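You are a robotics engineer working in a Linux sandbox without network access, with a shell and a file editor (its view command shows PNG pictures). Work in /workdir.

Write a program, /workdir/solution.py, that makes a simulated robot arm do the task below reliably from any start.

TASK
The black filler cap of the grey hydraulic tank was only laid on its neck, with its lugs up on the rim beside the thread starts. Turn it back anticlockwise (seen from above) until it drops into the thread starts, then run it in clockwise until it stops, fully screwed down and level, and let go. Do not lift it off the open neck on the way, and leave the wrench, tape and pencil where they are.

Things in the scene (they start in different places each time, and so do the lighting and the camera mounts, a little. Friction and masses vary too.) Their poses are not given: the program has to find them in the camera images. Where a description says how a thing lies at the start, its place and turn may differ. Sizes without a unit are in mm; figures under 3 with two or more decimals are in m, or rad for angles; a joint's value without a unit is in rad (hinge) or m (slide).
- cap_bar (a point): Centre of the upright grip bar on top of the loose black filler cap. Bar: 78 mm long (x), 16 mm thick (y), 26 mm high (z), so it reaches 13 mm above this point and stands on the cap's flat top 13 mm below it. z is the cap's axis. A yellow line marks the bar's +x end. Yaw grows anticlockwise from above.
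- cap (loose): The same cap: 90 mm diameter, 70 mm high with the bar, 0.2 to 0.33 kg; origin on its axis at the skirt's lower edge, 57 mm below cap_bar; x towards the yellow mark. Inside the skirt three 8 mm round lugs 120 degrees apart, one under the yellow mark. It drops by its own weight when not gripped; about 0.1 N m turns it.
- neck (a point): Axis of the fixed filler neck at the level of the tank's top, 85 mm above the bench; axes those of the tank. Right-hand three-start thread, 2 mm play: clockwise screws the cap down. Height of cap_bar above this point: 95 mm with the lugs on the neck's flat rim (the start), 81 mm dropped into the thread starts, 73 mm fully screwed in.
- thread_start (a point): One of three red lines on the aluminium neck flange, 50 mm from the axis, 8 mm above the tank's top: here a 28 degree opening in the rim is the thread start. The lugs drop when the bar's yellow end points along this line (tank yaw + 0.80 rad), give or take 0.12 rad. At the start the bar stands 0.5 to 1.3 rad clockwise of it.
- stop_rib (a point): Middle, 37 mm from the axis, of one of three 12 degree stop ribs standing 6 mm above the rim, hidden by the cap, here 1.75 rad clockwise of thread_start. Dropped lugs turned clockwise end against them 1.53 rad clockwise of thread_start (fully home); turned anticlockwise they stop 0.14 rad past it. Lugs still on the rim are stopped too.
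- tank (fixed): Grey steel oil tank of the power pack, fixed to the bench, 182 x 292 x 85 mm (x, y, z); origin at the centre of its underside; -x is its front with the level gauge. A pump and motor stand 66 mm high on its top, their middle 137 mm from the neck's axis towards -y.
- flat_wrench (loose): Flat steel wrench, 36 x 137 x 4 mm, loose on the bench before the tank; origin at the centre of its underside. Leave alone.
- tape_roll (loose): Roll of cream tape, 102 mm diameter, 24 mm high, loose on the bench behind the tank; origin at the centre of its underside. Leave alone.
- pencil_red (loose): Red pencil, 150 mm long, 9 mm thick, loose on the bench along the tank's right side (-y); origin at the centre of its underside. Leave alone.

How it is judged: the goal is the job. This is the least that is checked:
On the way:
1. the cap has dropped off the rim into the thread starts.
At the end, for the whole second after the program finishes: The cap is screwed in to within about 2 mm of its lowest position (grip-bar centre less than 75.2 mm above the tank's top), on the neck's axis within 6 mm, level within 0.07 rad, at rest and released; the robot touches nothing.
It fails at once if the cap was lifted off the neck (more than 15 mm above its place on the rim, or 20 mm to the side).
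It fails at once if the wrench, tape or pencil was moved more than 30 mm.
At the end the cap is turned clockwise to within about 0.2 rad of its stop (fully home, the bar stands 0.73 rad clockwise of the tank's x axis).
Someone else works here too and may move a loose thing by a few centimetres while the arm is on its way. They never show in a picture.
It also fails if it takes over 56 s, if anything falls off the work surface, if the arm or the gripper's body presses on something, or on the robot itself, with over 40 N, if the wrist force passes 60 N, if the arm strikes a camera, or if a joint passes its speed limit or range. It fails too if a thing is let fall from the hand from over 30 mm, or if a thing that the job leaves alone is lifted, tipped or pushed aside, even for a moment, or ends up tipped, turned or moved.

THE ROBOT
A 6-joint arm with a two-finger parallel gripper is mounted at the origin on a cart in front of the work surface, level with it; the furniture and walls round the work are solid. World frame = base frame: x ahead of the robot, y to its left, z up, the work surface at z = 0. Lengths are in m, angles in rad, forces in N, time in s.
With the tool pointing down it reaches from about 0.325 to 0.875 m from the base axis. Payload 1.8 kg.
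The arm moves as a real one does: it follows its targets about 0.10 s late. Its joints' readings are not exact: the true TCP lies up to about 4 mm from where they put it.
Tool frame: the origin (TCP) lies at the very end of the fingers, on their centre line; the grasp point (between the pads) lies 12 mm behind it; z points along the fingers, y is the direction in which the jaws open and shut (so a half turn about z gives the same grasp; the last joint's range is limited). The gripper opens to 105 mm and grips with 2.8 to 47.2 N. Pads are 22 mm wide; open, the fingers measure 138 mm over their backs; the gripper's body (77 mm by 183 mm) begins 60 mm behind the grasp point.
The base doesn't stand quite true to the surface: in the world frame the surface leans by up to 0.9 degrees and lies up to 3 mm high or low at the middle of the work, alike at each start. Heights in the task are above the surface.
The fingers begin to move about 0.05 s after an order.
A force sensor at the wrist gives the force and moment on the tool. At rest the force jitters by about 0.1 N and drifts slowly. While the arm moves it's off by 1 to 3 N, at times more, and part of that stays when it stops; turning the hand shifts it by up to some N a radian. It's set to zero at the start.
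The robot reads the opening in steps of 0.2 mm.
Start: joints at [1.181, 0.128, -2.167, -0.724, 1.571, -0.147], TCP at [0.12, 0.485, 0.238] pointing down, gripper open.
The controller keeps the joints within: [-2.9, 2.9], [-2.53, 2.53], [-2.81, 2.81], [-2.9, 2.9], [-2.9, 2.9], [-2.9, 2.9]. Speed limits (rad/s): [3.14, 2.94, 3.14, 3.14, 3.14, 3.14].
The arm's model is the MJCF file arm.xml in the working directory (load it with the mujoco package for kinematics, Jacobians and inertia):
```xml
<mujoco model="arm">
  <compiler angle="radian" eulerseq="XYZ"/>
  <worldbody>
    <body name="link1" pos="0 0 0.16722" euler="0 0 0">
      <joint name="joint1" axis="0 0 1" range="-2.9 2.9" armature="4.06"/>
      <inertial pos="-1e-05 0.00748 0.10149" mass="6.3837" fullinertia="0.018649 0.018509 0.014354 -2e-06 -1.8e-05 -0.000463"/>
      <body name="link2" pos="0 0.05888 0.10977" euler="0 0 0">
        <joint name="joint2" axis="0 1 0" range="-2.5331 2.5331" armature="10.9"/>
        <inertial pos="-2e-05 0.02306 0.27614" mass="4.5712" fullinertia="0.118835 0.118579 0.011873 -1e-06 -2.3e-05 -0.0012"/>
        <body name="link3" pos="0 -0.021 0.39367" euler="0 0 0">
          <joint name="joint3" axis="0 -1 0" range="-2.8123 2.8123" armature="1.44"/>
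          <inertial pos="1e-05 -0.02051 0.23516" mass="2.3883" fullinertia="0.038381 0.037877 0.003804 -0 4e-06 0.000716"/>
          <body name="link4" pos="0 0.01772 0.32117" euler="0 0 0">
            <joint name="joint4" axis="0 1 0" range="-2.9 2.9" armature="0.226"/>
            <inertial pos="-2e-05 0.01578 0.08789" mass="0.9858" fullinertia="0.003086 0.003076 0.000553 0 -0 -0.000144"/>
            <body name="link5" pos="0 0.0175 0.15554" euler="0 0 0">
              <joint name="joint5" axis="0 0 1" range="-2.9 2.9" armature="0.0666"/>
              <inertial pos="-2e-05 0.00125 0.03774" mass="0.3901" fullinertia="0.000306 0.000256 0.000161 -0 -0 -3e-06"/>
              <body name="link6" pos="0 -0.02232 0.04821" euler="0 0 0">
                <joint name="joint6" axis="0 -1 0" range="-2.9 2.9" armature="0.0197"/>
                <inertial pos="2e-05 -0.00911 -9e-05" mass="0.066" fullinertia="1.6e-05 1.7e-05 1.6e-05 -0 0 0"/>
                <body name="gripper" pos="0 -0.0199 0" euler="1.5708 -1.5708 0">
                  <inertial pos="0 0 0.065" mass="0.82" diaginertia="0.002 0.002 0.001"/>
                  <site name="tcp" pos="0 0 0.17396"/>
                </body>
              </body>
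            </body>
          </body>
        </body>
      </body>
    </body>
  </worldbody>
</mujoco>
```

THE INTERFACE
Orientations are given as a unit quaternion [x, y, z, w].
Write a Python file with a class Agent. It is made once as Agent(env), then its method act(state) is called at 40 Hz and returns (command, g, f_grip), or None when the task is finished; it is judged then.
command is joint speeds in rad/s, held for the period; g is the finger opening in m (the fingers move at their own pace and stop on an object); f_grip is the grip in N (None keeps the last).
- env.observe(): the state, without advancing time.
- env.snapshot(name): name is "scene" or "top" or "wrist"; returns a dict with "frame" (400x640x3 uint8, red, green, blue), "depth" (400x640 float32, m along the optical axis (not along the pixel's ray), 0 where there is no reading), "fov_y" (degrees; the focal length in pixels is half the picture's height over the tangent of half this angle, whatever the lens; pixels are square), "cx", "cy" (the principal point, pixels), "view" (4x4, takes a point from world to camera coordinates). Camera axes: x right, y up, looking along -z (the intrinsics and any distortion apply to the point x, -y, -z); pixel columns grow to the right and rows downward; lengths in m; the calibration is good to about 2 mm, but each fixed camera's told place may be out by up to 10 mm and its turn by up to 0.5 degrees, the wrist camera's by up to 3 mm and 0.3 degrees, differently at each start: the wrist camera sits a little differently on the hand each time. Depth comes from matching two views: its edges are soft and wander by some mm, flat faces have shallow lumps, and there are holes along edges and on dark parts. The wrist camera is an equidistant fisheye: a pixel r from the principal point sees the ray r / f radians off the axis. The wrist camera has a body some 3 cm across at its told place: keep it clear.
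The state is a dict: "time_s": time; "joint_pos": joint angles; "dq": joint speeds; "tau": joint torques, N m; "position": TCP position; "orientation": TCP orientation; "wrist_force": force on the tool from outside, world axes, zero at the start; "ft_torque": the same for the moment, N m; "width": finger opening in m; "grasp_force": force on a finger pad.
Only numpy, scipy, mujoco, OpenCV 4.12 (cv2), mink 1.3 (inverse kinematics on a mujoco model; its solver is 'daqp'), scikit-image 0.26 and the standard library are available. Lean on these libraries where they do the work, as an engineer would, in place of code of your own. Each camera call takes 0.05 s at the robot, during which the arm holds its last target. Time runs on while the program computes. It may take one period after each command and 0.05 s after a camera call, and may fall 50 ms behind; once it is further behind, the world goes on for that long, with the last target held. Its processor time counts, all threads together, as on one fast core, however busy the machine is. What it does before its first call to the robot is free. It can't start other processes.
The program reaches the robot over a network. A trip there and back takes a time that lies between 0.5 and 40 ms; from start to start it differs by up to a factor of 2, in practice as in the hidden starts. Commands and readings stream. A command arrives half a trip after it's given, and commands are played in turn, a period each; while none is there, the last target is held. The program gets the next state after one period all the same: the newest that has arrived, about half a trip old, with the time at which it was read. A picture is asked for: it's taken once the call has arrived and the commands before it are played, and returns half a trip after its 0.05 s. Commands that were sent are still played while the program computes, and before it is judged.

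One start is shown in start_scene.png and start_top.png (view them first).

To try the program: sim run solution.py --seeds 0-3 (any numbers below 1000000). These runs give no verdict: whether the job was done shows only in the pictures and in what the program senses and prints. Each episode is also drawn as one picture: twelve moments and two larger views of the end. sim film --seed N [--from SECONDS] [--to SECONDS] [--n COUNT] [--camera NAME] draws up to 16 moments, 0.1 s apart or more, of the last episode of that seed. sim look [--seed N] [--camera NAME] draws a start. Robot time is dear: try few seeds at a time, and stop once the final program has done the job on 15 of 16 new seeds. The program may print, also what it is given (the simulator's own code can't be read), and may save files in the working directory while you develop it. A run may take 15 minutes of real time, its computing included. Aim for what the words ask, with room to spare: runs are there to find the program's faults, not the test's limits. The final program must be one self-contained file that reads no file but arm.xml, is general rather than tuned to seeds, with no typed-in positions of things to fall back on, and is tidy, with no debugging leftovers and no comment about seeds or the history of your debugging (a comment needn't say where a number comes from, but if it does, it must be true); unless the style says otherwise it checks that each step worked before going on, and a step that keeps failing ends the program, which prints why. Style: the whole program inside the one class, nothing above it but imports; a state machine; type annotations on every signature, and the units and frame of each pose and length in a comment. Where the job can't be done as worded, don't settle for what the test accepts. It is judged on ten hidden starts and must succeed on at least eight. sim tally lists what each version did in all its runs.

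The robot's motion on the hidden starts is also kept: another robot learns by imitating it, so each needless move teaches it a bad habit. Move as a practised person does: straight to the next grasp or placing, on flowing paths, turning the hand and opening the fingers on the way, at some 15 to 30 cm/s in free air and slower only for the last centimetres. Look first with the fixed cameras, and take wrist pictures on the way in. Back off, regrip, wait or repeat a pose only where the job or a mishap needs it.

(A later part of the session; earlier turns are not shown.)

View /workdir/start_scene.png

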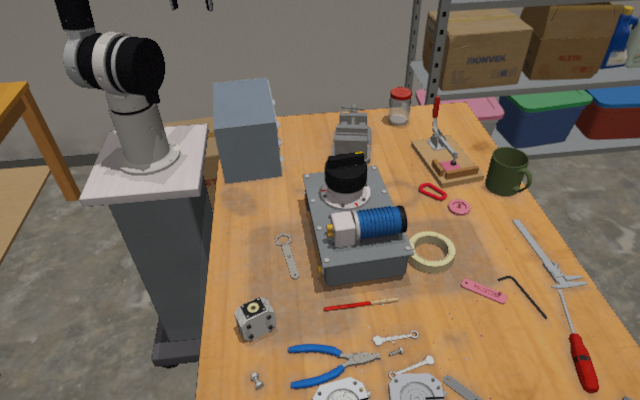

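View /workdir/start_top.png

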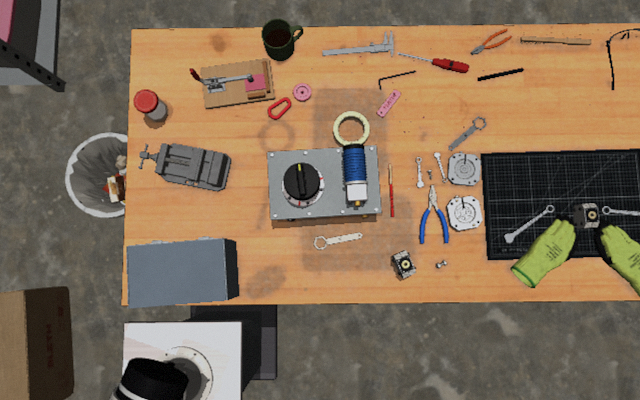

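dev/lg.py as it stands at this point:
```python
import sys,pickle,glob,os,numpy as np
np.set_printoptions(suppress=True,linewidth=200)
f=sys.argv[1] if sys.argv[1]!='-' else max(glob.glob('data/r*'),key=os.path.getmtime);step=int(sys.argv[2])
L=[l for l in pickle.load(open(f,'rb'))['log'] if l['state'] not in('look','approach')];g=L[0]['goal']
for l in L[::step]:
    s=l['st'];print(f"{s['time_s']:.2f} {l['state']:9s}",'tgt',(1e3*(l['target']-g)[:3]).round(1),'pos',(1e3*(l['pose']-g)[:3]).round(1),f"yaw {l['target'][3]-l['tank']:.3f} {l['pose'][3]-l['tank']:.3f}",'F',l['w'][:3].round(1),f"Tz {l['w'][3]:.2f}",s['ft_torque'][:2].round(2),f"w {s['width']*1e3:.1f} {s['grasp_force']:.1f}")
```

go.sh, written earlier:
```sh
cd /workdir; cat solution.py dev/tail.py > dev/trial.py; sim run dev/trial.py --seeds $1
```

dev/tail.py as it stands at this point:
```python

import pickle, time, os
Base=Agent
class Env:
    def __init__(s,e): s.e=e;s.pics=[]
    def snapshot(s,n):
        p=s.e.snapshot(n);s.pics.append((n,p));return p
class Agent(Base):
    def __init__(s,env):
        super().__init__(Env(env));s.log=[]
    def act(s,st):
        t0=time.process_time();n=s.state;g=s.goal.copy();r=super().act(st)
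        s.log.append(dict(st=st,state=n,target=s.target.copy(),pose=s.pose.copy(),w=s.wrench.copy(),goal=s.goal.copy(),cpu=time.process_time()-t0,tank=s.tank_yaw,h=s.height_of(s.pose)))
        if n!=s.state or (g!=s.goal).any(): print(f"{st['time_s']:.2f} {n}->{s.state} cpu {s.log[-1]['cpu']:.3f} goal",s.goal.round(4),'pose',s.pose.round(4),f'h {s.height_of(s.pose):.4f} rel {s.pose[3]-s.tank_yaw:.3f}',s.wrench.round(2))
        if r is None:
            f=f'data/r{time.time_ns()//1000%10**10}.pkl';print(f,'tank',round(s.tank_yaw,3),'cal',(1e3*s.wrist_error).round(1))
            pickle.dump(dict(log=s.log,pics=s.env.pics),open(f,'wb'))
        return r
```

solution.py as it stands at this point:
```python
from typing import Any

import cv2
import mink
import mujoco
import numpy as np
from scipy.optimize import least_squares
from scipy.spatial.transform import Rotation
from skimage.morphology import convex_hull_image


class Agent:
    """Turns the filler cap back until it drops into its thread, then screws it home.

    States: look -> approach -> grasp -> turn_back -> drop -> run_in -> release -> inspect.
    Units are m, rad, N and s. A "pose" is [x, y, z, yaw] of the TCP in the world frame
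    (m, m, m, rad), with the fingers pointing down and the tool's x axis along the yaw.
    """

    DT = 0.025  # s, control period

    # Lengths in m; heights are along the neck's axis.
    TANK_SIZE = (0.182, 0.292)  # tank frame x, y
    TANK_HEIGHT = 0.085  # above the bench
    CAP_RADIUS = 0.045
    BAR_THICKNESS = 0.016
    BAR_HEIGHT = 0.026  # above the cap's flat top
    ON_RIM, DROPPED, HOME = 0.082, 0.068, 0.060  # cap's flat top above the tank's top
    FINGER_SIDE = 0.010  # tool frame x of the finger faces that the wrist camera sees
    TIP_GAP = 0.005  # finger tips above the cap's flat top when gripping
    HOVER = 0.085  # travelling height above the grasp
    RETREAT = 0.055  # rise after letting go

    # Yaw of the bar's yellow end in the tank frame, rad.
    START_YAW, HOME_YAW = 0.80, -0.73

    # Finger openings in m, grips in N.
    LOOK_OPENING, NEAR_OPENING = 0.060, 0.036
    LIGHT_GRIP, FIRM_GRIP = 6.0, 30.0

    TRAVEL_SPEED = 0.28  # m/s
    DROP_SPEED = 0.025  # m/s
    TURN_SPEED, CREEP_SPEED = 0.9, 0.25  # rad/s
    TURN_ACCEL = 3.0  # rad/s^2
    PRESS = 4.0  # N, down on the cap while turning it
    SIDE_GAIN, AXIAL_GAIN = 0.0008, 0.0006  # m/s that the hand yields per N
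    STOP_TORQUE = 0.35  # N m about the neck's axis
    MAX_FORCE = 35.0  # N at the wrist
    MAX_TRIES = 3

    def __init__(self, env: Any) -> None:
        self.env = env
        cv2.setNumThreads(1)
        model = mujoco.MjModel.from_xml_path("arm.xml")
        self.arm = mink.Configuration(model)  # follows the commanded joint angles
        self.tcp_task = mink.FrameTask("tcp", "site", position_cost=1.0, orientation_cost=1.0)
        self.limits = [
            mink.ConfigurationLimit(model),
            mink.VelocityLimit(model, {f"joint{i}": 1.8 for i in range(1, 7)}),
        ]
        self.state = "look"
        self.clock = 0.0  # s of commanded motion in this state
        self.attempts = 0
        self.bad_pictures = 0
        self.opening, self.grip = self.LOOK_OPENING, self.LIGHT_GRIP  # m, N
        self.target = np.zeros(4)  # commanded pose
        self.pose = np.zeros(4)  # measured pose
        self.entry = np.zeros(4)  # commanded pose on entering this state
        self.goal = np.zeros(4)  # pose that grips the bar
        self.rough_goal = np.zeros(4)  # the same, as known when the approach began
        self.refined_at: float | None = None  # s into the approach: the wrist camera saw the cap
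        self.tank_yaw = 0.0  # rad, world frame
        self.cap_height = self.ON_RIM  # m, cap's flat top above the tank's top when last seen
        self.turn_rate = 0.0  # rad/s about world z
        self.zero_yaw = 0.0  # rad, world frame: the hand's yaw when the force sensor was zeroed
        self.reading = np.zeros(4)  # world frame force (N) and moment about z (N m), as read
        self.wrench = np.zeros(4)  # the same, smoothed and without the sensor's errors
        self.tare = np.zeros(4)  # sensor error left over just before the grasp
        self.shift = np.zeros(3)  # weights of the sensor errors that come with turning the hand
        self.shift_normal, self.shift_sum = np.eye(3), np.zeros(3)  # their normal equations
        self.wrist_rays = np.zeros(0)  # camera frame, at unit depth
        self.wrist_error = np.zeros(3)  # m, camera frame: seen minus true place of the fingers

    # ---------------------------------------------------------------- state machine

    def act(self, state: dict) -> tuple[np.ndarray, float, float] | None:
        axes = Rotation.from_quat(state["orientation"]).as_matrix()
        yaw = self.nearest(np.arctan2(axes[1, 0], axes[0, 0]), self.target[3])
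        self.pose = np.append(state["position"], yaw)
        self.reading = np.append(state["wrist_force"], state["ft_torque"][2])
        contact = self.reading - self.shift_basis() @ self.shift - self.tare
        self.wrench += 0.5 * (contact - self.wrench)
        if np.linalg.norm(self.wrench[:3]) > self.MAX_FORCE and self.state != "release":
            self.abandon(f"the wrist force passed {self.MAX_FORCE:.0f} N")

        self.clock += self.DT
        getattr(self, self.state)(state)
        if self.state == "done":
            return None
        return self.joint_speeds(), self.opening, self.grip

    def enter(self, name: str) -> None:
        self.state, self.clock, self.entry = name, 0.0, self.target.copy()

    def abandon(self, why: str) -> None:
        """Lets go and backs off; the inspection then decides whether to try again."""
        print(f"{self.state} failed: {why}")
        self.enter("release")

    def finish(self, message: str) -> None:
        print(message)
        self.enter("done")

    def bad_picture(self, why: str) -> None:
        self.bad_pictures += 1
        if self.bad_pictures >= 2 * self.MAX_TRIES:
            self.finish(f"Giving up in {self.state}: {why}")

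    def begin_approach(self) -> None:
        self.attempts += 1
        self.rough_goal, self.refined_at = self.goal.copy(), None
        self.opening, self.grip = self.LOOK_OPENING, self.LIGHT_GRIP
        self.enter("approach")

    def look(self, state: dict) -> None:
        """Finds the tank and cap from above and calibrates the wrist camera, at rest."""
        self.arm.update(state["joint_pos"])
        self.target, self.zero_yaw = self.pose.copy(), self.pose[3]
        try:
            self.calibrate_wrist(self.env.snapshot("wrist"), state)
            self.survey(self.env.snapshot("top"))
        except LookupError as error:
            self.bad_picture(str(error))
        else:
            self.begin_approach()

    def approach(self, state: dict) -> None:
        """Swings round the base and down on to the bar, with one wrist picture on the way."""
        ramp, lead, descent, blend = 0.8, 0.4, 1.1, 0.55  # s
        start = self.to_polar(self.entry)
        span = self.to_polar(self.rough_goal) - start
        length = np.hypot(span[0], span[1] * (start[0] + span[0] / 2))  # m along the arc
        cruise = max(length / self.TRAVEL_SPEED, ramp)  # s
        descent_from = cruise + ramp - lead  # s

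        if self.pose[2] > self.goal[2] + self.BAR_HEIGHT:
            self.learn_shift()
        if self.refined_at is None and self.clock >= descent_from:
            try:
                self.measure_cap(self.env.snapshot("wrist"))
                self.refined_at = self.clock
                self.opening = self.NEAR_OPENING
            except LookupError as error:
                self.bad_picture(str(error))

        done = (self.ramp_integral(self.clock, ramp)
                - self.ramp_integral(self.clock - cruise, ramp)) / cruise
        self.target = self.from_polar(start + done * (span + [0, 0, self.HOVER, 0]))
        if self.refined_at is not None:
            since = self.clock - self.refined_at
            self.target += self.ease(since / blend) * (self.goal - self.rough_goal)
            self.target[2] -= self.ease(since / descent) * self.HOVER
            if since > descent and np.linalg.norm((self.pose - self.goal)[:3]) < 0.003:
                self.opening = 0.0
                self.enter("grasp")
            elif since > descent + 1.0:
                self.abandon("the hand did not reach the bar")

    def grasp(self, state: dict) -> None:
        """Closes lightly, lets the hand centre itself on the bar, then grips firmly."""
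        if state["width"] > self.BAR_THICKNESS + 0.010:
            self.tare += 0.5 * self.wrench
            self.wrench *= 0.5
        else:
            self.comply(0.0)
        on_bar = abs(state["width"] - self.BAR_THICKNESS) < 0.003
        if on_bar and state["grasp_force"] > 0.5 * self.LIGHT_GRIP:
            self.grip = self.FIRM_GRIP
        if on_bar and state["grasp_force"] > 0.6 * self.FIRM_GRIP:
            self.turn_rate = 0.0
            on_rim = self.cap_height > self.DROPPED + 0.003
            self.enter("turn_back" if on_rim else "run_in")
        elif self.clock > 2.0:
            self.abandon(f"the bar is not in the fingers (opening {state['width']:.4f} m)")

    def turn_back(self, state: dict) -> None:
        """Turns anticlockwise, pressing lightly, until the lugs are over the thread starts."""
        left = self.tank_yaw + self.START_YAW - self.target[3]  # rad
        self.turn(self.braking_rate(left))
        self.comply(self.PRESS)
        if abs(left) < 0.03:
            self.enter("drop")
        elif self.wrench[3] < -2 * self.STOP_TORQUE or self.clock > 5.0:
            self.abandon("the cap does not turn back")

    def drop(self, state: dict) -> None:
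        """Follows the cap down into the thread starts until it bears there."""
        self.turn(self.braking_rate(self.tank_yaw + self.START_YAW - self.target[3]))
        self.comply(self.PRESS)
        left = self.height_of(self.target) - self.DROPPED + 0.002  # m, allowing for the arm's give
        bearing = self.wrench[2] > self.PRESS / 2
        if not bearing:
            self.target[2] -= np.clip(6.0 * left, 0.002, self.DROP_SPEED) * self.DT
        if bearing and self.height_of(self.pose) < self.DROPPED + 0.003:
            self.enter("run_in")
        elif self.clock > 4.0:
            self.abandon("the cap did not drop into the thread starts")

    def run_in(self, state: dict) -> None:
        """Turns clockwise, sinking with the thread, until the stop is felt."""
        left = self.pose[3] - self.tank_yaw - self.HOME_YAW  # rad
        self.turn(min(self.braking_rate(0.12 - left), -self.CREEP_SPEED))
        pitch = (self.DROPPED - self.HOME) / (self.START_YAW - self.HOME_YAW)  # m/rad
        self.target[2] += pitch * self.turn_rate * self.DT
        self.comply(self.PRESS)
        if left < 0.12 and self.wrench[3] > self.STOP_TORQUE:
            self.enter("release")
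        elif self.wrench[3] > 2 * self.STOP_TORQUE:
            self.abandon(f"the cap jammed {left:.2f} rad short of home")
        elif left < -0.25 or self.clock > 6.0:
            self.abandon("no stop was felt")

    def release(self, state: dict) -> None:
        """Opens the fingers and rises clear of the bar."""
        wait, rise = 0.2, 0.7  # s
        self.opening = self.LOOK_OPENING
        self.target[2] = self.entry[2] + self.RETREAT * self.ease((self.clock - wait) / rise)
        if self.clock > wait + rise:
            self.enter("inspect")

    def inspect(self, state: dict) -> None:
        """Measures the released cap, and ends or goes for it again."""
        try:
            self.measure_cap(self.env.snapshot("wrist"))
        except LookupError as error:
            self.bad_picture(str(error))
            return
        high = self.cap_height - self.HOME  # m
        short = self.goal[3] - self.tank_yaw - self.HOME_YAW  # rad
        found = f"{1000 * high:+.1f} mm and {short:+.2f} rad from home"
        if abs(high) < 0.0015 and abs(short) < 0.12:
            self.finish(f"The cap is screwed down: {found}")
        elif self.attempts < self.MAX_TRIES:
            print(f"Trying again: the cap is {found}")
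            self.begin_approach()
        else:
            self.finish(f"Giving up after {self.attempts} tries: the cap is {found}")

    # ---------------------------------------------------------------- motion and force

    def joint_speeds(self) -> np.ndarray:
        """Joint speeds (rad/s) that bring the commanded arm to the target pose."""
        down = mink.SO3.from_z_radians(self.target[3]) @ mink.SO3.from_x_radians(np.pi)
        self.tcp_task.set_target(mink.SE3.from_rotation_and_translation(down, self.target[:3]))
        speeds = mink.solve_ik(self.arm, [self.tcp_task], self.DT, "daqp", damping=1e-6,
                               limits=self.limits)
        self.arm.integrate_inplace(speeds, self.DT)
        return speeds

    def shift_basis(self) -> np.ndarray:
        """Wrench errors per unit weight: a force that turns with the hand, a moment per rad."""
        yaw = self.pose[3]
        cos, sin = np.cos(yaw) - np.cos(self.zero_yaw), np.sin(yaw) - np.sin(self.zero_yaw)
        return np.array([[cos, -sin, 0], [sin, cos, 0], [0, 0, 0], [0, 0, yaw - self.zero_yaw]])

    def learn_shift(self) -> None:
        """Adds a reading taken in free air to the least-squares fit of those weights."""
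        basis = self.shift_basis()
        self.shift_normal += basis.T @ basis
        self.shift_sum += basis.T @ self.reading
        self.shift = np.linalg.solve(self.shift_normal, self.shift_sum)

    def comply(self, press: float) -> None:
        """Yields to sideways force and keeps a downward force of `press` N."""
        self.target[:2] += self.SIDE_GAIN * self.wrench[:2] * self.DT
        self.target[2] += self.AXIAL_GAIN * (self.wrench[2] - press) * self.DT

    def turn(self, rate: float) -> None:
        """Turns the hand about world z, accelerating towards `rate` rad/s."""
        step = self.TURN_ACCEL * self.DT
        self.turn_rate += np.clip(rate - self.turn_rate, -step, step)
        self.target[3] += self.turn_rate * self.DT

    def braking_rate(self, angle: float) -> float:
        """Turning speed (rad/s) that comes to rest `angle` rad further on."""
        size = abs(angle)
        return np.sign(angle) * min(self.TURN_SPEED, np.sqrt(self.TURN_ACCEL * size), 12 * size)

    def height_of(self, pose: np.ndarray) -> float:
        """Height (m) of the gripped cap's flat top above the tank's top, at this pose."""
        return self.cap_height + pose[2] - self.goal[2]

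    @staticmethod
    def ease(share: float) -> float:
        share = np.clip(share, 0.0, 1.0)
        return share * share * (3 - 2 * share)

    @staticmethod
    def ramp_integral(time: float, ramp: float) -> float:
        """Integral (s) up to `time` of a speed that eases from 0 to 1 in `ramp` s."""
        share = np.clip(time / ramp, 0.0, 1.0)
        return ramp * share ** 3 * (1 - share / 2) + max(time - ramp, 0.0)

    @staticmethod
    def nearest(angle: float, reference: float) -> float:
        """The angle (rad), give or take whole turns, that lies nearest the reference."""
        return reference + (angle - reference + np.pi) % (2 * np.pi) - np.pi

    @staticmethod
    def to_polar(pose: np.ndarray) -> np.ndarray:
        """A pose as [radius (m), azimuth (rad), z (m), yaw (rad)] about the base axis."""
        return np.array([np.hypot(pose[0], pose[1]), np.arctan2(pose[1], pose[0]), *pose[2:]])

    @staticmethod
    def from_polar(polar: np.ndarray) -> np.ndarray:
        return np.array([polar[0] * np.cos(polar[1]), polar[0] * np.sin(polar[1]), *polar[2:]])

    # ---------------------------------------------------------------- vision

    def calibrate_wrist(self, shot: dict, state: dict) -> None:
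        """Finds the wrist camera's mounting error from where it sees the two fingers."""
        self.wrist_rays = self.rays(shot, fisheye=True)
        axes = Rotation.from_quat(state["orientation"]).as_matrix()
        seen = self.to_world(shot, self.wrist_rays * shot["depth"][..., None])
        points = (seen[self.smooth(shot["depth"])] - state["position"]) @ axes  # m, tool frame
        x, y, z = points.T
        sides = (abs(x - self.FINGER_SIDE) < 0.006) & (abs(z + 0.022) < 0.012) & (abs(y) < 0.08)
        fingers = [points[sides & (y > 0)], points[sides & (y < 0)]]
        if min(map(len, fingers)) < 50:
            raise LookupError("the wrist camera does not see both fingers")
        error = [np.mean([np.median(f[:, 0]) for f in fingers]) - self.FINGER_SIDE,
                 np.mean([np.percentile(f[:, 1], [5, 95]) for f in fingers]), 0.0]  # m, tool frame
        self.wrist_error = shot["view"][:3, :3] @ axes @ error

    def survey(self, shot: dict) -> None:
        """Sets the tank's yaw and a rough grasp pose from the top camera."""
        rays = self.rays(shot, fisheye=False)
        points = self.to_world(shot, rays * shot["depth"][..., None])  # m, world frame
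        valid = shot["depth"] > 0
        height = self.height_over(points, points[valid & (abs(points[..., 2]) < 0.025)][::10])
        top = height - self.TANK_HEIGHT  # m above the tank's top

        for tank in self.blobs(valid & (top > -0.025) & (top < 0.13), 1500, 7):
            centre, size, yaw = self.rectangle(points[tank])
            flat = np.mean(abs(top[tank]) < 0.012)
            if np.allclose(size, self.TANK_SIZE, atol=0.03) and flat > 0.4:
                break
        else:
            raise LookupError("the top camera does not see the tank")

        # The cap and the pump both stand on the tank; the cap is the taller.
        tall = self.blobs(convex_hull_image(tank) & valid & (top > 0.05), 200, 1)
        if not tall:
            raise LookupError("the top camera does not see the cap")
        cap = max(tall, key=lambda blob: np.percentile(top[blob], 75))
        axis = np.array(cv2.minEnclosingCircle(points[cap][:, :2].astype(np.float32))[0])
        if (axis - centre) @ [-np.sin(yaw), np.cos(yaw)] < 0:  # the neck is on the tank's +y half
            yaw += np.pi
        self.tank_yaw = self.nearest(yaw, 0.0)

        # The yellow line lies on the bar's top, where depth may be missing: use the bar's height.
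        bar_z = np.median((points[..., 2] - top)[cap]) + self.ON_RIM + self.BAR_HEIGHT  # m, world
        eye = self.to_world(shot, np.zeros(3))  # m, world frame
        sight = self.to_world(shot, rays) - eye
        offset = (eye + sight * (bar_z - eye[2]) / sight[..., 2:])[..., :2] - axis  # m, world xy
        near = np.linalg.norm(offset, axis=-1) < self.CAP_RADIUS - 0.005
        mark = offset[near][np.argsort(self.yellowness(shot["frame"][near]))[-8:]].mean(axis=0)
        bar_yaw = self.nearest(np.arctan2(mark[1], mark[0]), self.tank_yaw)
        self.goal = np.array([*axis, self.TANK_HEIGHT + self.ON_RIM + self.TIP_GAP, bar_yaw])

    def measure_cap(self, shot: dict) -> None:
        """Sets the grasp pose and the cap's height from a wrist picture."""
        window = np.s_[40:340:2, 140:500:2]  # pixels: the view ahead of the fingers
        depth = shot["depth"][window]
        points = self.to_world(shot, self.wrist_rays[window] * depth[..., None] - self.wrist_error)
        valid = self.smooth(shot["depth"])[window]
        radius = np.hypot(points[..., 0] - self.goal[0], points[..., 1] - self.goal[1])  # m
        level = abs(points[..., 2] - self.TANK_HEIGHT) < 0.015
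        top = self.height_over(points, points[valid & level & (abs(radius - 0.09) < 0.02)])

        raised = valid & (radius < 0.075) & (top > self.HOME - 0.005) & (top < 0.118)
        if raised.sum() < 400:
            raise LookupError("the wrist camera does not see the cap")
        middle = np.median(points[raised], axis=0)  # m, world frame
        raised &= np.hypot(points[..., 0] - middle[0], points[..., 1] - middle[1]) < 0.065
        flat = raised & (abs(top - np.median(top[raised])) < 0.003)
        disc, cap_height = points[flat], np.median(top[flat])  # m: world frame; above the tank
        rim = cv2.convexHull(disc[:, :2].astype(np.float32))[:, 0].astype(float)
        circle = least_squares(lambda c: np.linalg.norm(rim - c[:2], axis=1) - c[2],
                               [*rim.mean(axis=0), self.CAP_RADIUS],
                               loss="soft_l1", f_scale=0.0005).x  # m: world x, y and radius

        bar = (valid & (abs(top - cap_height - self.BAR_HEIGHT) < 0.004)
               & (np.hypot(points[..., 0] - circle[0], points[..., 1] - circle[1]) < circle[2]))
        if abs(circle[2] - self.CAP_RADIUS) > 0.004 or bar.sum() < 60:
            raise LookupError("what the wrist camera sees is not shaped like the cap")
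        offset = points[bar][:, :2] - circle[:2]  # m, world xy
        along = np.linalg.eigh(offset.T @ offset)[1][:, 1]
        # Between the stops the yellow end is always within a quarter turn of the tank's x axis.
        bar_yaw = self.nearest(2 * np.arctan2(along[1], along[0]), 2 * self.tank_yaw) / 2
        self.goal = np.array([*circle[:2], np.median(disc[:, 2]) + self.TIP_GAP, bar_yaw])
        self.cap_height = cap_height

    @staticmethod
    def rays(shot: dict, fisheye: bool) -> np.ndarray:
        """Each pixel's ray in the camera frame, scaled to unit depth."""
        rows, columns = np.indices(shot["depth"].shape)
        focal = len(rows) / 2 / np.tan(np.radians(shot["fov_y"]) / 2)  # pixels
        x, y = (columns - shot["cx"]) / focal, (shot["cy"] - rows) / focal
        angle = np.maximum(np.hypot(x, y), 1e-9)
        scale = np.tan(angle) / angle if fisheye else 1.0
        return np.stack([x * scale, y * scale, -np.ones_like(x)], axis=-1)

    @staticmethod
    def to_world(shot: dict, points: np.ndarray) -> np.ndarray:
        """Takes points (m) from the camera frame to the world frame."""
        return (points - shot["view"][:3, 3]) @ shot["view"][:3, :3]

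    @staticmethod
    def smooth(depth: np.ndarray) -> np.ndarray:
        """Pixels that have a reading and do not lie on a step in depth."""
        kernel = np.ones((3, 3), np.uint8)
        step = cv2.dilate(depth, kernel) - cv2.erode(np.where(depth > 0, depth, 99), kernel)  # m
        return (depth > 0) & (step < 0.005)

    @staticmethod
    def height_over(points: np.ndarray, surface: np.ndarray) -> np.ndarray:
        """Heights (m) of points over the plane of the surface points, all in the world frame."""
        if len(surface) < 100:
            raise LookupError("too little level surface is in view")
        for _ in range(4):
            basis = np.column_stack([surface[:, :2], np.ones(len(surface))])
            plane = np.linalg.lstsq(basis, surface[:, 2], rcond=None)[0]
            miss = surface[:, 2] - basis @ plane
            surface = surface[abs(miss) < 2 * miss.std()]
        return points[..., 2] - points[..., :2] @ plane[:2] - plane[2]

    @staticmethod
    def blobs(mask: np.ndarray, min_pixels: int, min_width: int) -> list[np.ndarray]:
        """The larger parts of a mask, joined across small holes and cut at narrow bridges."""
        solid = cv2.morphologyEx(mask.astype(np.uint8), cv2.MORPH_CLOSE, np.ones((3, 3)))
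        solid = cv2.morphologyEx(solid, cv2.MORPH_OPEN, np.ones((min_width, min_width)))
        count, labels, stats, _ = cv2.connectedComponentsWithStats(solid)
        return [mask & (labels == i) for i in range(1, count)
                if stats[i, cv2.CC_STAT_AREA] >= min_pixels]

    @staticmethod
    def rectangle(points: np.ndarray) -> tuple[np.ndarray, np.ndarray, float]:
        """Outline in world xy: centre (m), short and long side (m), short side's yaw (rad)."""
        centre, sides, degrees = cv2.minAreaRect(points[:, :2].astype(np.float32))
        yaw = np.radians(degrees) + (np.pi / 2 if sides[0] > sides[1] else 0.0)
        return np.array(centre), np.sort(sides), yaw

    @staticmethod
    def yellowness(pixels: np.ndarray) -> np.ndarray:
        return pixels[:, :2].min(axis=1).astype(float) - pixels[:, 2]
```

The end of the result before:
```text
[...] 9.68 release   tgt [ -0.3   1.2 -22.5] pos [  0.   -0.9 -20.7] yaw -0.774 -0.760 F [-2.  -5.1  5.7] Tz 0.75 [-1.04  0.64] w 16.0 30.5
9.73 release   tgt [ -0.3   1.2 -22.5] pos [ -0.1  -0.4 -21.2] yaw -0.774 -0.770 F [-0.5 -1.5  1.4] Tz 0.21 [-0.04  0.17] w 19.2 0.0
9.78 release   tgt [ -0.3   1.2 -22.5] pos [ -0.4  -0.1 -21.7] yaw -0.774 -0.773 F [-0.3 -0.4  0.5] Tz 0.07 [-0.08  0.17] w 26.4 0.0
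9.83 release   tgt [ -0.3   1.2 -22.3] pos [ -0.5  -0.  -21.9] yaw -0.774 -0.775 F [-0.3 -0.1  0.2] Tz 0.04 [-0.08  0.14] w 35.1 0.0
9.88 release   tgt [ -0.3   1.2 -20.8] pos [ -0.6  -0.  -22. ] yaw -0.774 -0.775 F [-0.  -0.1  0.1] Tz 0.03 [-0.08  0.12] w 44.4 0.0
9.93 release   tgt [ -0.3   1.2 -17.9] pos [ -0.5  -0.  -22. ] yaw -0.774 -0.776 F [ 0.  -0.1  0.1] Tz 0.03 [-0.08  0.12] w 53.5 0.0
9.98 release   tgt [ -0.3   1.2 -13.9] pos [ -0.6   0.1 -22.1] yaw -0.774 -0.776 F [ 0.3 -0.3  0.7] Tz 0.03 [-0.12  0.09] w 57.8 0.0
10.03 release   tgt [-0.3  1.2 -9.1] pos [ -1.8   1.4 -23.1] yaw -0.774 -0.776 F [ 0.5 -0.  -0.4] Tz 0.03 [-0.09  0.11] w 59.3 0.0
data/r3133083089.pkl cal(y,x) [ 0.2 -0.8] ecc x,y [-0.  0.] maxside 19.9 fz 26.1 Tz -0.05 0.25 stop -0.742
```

```bash
cd /workdir; python - <<'E'
s=open('solution.py').read()
def rep(a,b):
    global s
    assert s.count(a)==1,a
    s=s.replace(a,b)
a=s.index("        left = self.height_of(self.target)");b=s.index('            self.enter("run_in")\n        elif self.clock > 4.0')
s=s[:a]+'''        left = self.gripped_cap_height() - self.DROPPED  # m
        bearing = self.wrench[2] > self.PRESS / 2
        if not bearing:  # brakes early: the light press alone covers the last 2 mm
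            self.target[2] -= np.clip(2.5 * (left - 0.002), 0.0, self.DROP_SPEED) * self.DT
        if bearing and left < 0.003:
'''+s[b:]
rep('''    def height_of(self, pose: np.ndarray) -> float:
        """Height (m) of the gripped cap's flat top above the tank's top, at this pose."""
        return self.cap_height + pose[2] - self.goal[2]
''','''    def gripped_cap_height(self) -> float:
        """Height (m) of the gripped cap's flat top above the tank's top."""
        return self.cap_height + self.pose[2] - self.grip_z
''')
rep("            self.turn_rate = 0.0\n            on_rim","            self.turn_rate, self.grip_z = 0.0, self.pose[2]\n            on_rim")
rep("        self.turn_rate = 0.0  # rad/s","        self.grip_z = 0.0  # m, world frame: the TCP's height when it gripped the bar\n        self.turn_rate = 0.0  # rad/s")
open('solution.py','w').write(s)
E
sed -i 's/s.height_of(s.pose)/s.gripped_cap_height()/g' dev/tail.py; bash dev/go.sh 103 | grep -v drawn; python dev/lg.py - 2 | grep -A6 drop;  bash dev/go.sh 100 | grep -E "peaks|drop|cap is"
```

```text
seed 103: ran (12.57 s)
  peaks (forces smoothed over 0.04 s; joint_speed as a share of its limit): {'wrist_N': 13.0, 'joint_speed': 0.29}
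  printed:
    0.00 look->approach cpu 0.087 goal [ 0.3955 -0.2988  0.172   0.202 ] pose [0.12   0.4848 0.2376 1.328 ] h 0.3196 rel 1.070 [0. 0. 0. 0.]
    4.04 approach->approach cpu 0.011 goal [ 0.3923 -0.315   0.1701  0.2789] pose [ 0.4196 -0.2668  0.2562  0.2475] h 0.3385 rel -0.010 [-0.73 -0.77 -0.75 -0.01]
    5.31 approach->grasp cpu 0.000 goal [ 0.3923 -0.315   0.1701  0.2789] pose [ 0.3932 -0.3166  0.1721  0.2785] h 0.2545 rel 0.021 [-0.07  0.03 -0.16  0.  ]
    5.56 grasp->turn_back cpu 0.000 goal [ 0.3923 -0.315   0.1701  0.2789] pose [ 0.3929 -0.3163  0.1714  0.2785] h 0.0824 rel 0.021 [-0.03 -0.42  0.67  0.01]
    6.68 turn_back->drop cpu 0.000 goal [ 0.3923 -0.315   0.1701  0.2789] pose [ 0.3922 -0.3155  0.1694  0.9875] h 0.0803 rel 0.730 [ 0.11 -0.33 -2.36  0.01]
    7.96 drop->run_in cpu 0.000 goal [ 0.3923 -0.315   0.1701  0.2789] pose [ 0.3927 -0.316   0.1574  1.056 ] h 0.0683 rel 0.798 [-1.75  2.02  2.01  0.03]
    10.28 run_in->release cpu 0.000 goal [ 0.3923 -0.315   0.1701  0.2789] pose [ 0.3928 -0.3152  0.1493 -0.4694] h 0.0603 rel -0.727 [ 0.06 -4.57  5.5   0.39]
    11.18 release->inspect cpu 0.000 goal [ 0.3923 -0.315   0.1701  0.2789] pose [ 0.3897 -0.3119  0.1934 -0.5021] h 0.1043 rel -0.760 [ 0.24  0.12 -0.07  0.03]
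    The cap is screwed down: +0.3 mm and +0.02 rad from home
    11.21 inspect->done cpu 0.013 goal [ 0.3923 -0.315   0.1482 -0.4498] pose [ 0.3899 -0.312   0.1953 -0.5022] h 0.0841 rel -0.760 [0.31 0.38 0.07 0.03]
    data/r3160817972.pkl tank 0.258 cal [ 0.2 -0.8 -0.3]
1 run
6.73 drop      tgt [ 0.4  0.1 -3.6] pos [-0.  -0.6 -0.7] yaw 0.790 0.751 F [ 0.4 -0.5 -2.1] Tz 0.01 [-0.03  0.01] w 15.8 30.0
6.78 drop      tgt [ 0.4  0.1 -5. ] pos [ 0.1 -0.7 -0.8] yaw 0.795 0.768 F [ 0.1 -0.5 -1.8] Tz 0.00 [-0.01  0.01] w 15.8 30.0
6.83 drop      tgt [ 0.4  0.1 -6.4] pos [ 0.3 -0.9 -1.3] yaw 0.798 0.781 F [-0.1 -0.2 -1.6] Tz 0.01 [0.05 0.04] w 15.8 30.0
6.88 drop      tgt [ 0.4  0.1 -7.7] pos [ 0.3 -0.9 -2.5] yaw 0.799 0.789 F [-0.2  0.6 -1.6] Tz 0.02 [0.19 0.08] w 15.8 30.0
6.93 drop      tgt [ 0.4  0.1 -8.8] pos [ 0.2 -0.8 -4.1] yaw 0.799 0.793 F [ 0.2  0.3 -2.2] Tz 0.01 [0.06 0.03] w 15.8 30.0
6.98 drop      tgt [ 0.4  0.1 -9.7] pos [ 0.2 -0.8 -5.9] yaw 0.800 0.796 F [ 0.2  0.1 -2.4] Tz 0.01 [0. 0.] w 15.8 30.0
7.03 drop      tgt [  0.4   0.1 -10.3] pos [ 0.2 -0.8 -7.5] yaw 0.800 0.797 F [ 0.4 -0.2 -2.3] Tz 0.01 [-0.03  0.01] w 15.8 30.0
7.08 drop      tgt [  0.4   0.1 -10.8] pos [ 0.1 -0.8 -8.9] yaw 0.800 0.798 F [ 0.2  0.2 -2.4] Tz 0.00 [-0.01  0.  ] w 15.8 30.0
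7.13 drop      tgt [  0.4   0.1 -11.2] pos [ 0.1 -0.8 -9.8] yaw 0.800 0.798 F [ 0.1  0.1 -2.1] Tz 0.02 [-0.01  0.01] w 15.8 30.0
7.18 drop      tgt [  0.4   0.1 -11.5] pos [  0.2  -0.8 -10.4] yaw 0.800 0.798 F [ 0.2  0.  -2. ] Tz 0.01 [-0.02  0.01] w 15.8 30.0
7.23 drop      tgt [  0.4   0.1 -11.7] pos [  0.2  -0.8 -10.7] yaw 0.800 0.798 F [ 0.4 -0.1 -2.1] Tz 0.01 [-0. -0.] w 15.8 30.0
7.28 drop      tgt [  0.4   0.1 -11.9] pos [  0.3  -0.9 -10.8] yaw 0.800 0.798 F [ 0.3  0.2 -2. ] Tz 0.01 [0.09 0.05] w 15.8 30.0
7.33 drop      tgt [  0.4   0.1 -12.1] pos [  0.3  -0.9 -10.9] yaw 0.800 0.798 F [ 0.1  0.4 -2. ] Tz 0.01 [0.13 0.06] w 15.8 30.0
7.38 drop      tgt [  0.4   0.2 -12.3] pos [  0.3  -0.9 -11. ] yaw 0.800 0.798 F [ 0.1  0.7 -2.1] Tz 0.01 [0.19 0.08] w 15.8 30.0
7.43 drop      tgt [  0.4   0.2 -12.5] pos [  0.3  -0.9 -11.2] yaw 0.800 0.798 F [-0.   0.9 -2. ] Tz 0.01 [0.21 0.09] w 15.8 30.0
7.48 drop      tgt [  0.4   0.2 -12.7] pos [  0.3  -0.9 -11.4] yaw 0.800 0.798 F [-0.2  0.9 -2. ] Tz 0.01 [0.22 0.09] w 15.8 30.0
7.53 drop      tgt [  0.4   0.3 -12.8] pos [  0.3  -0.9 -11.6] yaw 0.800 0.798 F [-0.2  0.9 -1.9] Tz 0.02 [0.24 0.1 ] w 15.8 30.0
7.58 drop      tgt [  0.4   0.3 -13. ] pos [  0.3  -0.9 -11.7] yaw 0.800 0.798 F [-0.2  0.8 -1.9] Tz 0.02 [0.24 0.1 ] w 15.8 30.0
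7.63 drop      tgt [  0.4   0.3 -13.2] pos [  0.3  -0.9 -11.9] yaw 0.800 0.798 F [-0.1  0.8 -1.9] Tz 0.02 [0.22 0.11] w 15.8 30.0
7.68 drop      tgt [  0.4   0.4 -13.4] pos [  0.3  -0.9 -12.1] yaw 0.800 0.798 F [-0.2  0.8 -2. ] Tz 0.01 [0.22 0.11] w 15.8 30.0
7.73 drop      tgt [  0.4   0.4 -13.6] pos [  0.3  -0.9 -12.3] yaw 0.800 0.798 F [-0.2  0.8 -2. ] Tz 0.01 [0.2 0.1] w 15.8 30.0
7.78 drop      tgt [  0.4   0.4 -13.7] pos [  0.3  -0.9 -12.4] yaw 0.800 0.798 F [ 0.1  0.6 -1.9] Tz 0.02 [0.2  0.11] w 15.8 30.0
7.83 drop      tgt [  0.4   0.5 -13.9] pos [  0.3  -0.9 -12.5] yaw 0.800 0.798 F [-0.6  1.  -0.8] Tz 0.02 [0.34 0.25] w 15.8 30.0
7.88 drop      tgt [  0.4   0.5 -14. ] pos [  0.4  -1.  -12.6] yaw 0.800 0.798 F [-1.   1.5  0.1] Tz 0.03 [0.49 0.32] w 15.8 30.0
7.93 drop      tgt [  0.3   0.6 -14.1] pos [  0.4  -1.  -12.7] yaw 0.800 0.798 F [-1.5  1.8  1.4] Tz 0.03 [0.6  0.42] w 15.8 30.0
7.98 run_in    tgt [  0.2   0.7 -14.2] pos [  0.4  -1.  -12.7] yaw 0.798 0.798 F [-2.   2.3  2.6] Tz 0.03 [0.7 0.5] w 15.8 30.0
8.03 run_in    tgt [  0.1   0.8 -14.2] pos [  0.4  -1.  -12.7] yaw 0.789 0.798 F [-2.2  2.4  3.5] Tz 0.03 [0.68 0.46] w 15.8 30.0
8.08 run_in    tgt [  0.1   0.9 -14.3] pos [  0.4  -1.  -12.7] yaw 0.772 0.798 F [-2.1  2.1  3.7] Tz 0.02 [0.63 0.39] w 15.8 30.0
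8.13 run_in    tgt [ -0.    0.9 -14.5] pos [  0.4  -0.9 -12.7] yaw 0.748 0.791 F [-1.8  1.3  3.5] Tz 0.04 [0.37 0.3 ] w 15.8 30.0
8.18 run_in    tgt [ -0.1   0.9 -14.7] pos [  0.7  -0.7 -12.7] yaw 0.716 0.778 F [-1.2  0.2  2.9] Tz 0.05 [0.16 0.14] w 15.8 30.0
8.23 run_in    tgt [ -0.1   0.9 -14.9] pos [  0.8  -0.4 -12.7] yaw 0.676 0.757 F [-1.2 -0.2  3. ] Tz 0.05 [0.21 0.22] w 15.8 30.0
  peaks (forces smoothed over 0.04 s; joint_speed as a share of its limit): {'wrist_N': 9.85, 'joint_speed': 0.29}
    6.90 turn_back->drop cpu 0.000 goal [ 0.518  -0.331   0.1722 -0.0914] pose [ 0.5182 -0.331   0.1719  0.4159] h 0.0812 rel 0.733 [-0.05  0.28 -3.23  0.01]
    8.15 drop->run_in cpu 0.001 goal [ 0.518  -0.331   0.1722 -0.0914] pose [ 0.5188 -0.3315  0.1589  0.4832] h 0.0681 rel 0.800 [-3.2   1.61  2.31  0.03]
    The cap is screwed down: +0.1 mm and +0.02 rad from home
```

```bash
cd /workdir; python - <<'E'
s=open('solution.py').read()
def rep(a,b):
    global s
    assert s.count(a)==1,a
    s=s.replace(a,b)
rep("covers the last 2 mm","covers the last millimetre")
rep("2.5 * (left - 0.002)","2.5 * (left - 0.001)")
rep("if bearing and left < 0.003:","if left < (0.003 if bearing else 0.001):")
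rep("Follows the cap down into the thread starts until it bears there.","Follows the cap down to the bottom of the thread starts.")
open('solution.py','w').write(s)
E
sim run solution.py --seeds 200-207 | grep -v -E "drawn|printed"
```

```text
seed 200: ran (11.96 s)
  peaks (forces smoothed over 0.04 s; joint_speed as a share of its limit): {'wrist_N': 9.57, 'joint_speed': 0.29}
    The cap is screwed down: +0.1 mm and +0.04 rad from home
seed 201: ran (12.01 s)
  peaks (forces smoothed over 0.04 s; joint_speed as a share of its limit): {'wrist_N': 12.14, 'joint_speed': 0.29}
    The cap is screwed down: -0.2 mm and +0.01 rad from home
seed 202: ran (12.25 s)
  peaks (forces smoothed over 0.04 s; joint_speed as a share of its limit): {'wrist_N': 8.78, 'joint_speed': 0.29}
    The cap is screwed down: -0.1 mm and -0.01 rad from home
seed 203: ran (12.57 s)
  peaks (forces smoothed over 0.04 s; joint_speed as a share of its limit): {'wrist_N': 8.73, 'joint_speed': 0.29}
    The cap is screwed down: -0.0 mm and +0.01 rad from home
seed 204: ran (12.37 s)
  peaks (forces smoothed over 0.04 s; joint_speed as a share of its limit): {'wrist_N': 15.94, 'joint_speed': 0.29}
    The cap is screwed down: -0.3 mm and -0.01 rad from home
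seed 205: ran (12.61 s)
  peaks (forces smoothed over 0.04 s; joint_speed as a share of its limit): {'wrist_N': 10.18, 'joint_speed': 0.29}
    The cap is screwed down: -0.4 mm and -0.01 rad from home
seed 206: ran (12.23 s)
  peaks (forces smoothed over 0.04 s; joint_speed as a share of its limit): {'wrist_N': 7.68, 'joint_speed': 0.29}
    The cap is screwed down: -0.0 mm and +0.02 rad from home
seed 207: ran (12.41 s)
  peaks (forces smoothed over 0.04 s; joint_speed as a share of its limit): {'wrist_N': 10.76, 'joint_speed': 0.29}
    The cap is screwed down: +0.1 mm and +0.00 rad from home
8 run
```

```bash
cd /workdir; sim run solution.py --seeds 208-215 | grep -v -E "printed" ; sim film --seed 212 --from 4 --to 12.3 --n 16 --camera wrist; sim tally; awk 'length>100' solution.py
```

```text
seed 208: ran (12.0 s)
  peaks (forces smoothed over 0.04 s; joint_speed as a share of its limit): {'wrist_N': 9.25, 'joint_speed': 0.29}
    The cap is screwed down: -0.2 mm and -0.00 rad from home
seed 209: ran (12.28 s)
  peaks (forces smoothed over 0.04 s; joint_speed as a share of its limit): {'wrist_N': 9.18, 'joint_speed': 0.29}
    The cap is screwed down: +0.1 mm and -0.01 rad from home
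seed 210: ran (12.45 s)
  peaks (forces smoothed over 0.04 s; joint_speed as a share of its limit): {'wrist_N': 9.42, 'joint_speed': 0.29}
    The cap is screwed down: -0.0 mm and +0.04 rad from home
seed 211: ran (12.51 s)
  peaks (forces smoothed over 0.04 s; joint_speed as a share of its limit): {'wrist_N': 8.08, 'joint_speed': 0.29}
    The cap is screwed down: +0.2 mm and +0.02 rad from home
seed 212: ran (12.03 s)
  peaks (forces smoothed over 0.04 s; joint_speed as a share of its limit): {'wrist_N': 11.43, 'joint_speed': 0.29}
    The cap is screwed down: -0.0 mm and -0.00 rad from home
seed 213: ran (12.87 s)
  peaks (forces smoothed over 0.04 s; joint_speed as a share of its limit): {'wrist_N': 9.54, 'joint_speed': 0.29}
    The cap is screwed down: -0.1 mm and +0.00 rad from home
seed 214: ran (12.67 s)
  peaks (forces smoothed over 0.04 s; joint_speed as a share of its limit): {'wrist_N': 9.52, 'joint_speed': 0.29}
    The cap is screwed down: +0.0 mm and +0.01 rad from home
seed 215: ran (12.29 s)
  peaks (forces smoothed over 0.04 s; joint_speed as a share of its limit): {'wrist_N': 10.59, 'joint_speed': 0.29}
    The cap is screwed down: -0.2 mm and +0.02 rad from home
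seed 208 drawn, picture: /workdir/pics/film_48_208.png
seed 209 drawn, picture: /workdir/pics/film_48_209.png
seed 210 drawn, picture: /workdir/pics/film_48_210.png
seed 211 drawn, picture: /workdir/pics/film_48_211.png
seed 212 drawn, picture: /workdir/pics/film_48_212.png
seed 213 drawn, picture: /workdir/pics/film_48_213.png
seed 214 drawn, picture: /workdir/pics/film_48_214.png
seed 215 drawn, picture: /workdir/pics/film_48_215.png
8 run
picture: /workdir/pics/part_0_212.png
version 1, dev/probe.py: 7 runs, on seeds 0-3,21,28,33; peak wrist force 0 N, highest fall 0 mm, largest shift of a thing to be left alone 0 mm
version 2, dev/probe2.py: 4 runs, on seeds 1-4; peak wrist force 2 N, highest fall 0 mm, largest shift of a thing to be left alone 0 mm
version 3, dev/trial.py: 1 runs, on seeds 0; peak wrist force 22 N, highest fall 0 mm, largest shift of a thing to be left alone 0 mm
version 4, dev/trial.py: 8 runs, on seeds 0-2,4-8; peak wrist force 17 N, highest fall 0 mm, largest shift of a thing to be left alone 0 mm
version 5, dev/fault.py: 1 runs, on seeds 9; peak wrist force 12 N, highest fall 0 mm, largest shift of a thing to be left alone 0 mm
version 6, solution.py: 8 runs, on seeds 100-107; peak wrist force 32 N, highest fall 0 mm, largest shift of a thing to be left alone 0 mm
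version 7, dev/trial.py: 1 runs, on seeds 103; peak wrist force 32 N, highest fall 0 mm, largest shift of a thing to be left alone 0 mm
version 8, dev/trial.py: 2 runs, on seeds 100,103; peak wrist force 13 N, highest fall 0 mm, largest shift of a thing to be left alone 0 mm
version 9, solution.py as it stands: 16 runs, on seeds 200-215; peak wrist force 16 N, highest fall 0 mm, largest shift of a thing to be left alone 0 mm
```

View /workdir/pics/part_0_212.png

View /workdir/pics/film_48_204.png

View /workdir/pics/film_48_213.png

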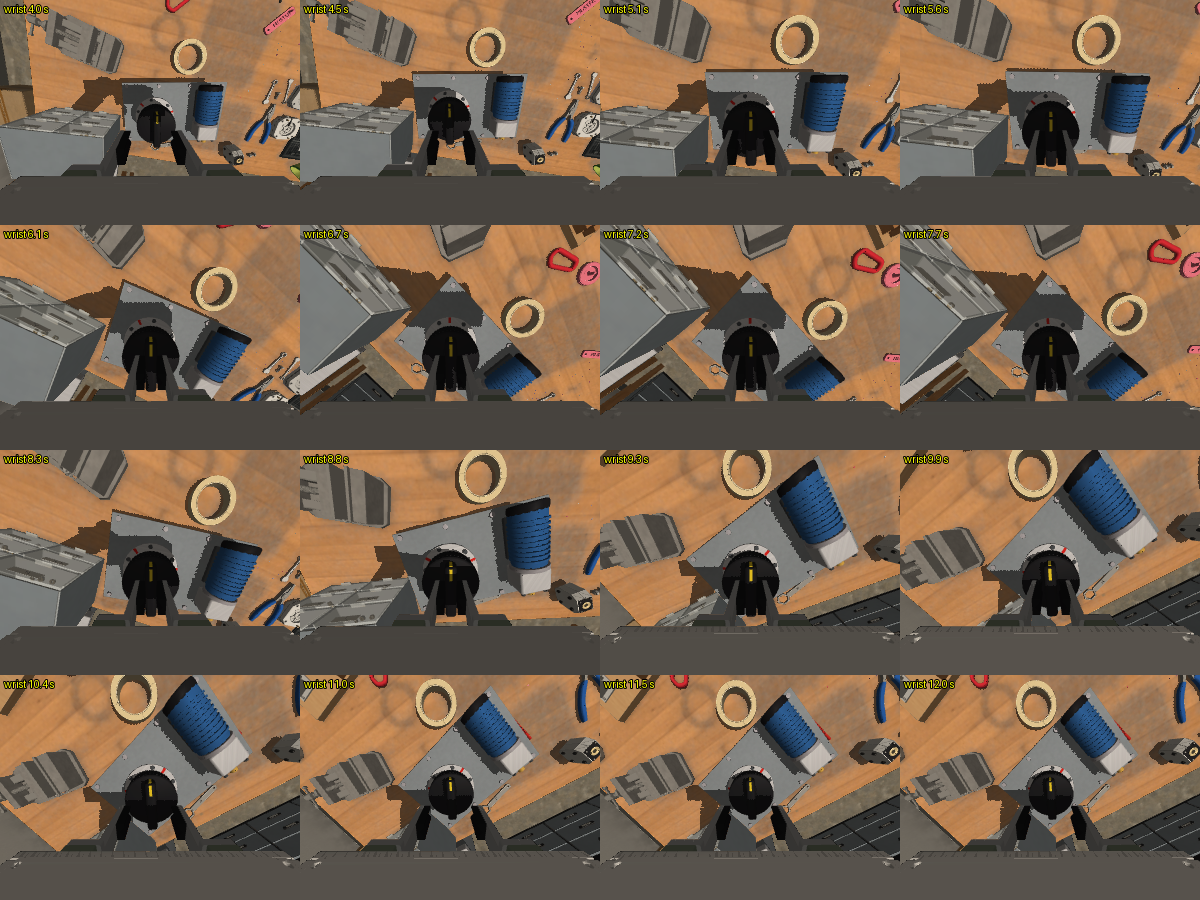

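```text
The path /workdir/pics/film_48_204.png does not exist. Please provide a valid path.
```

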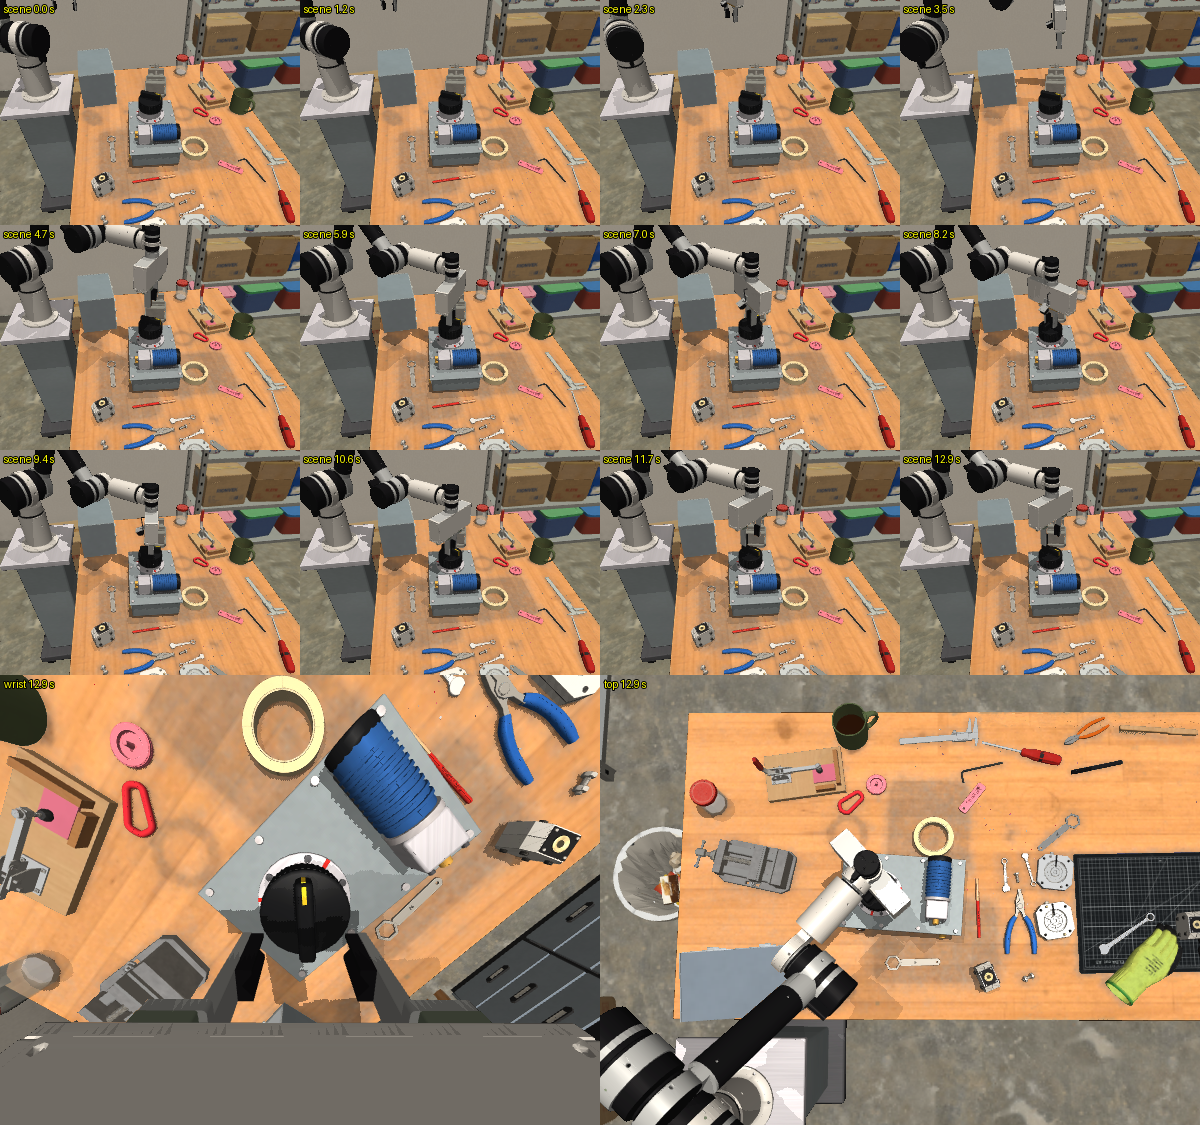

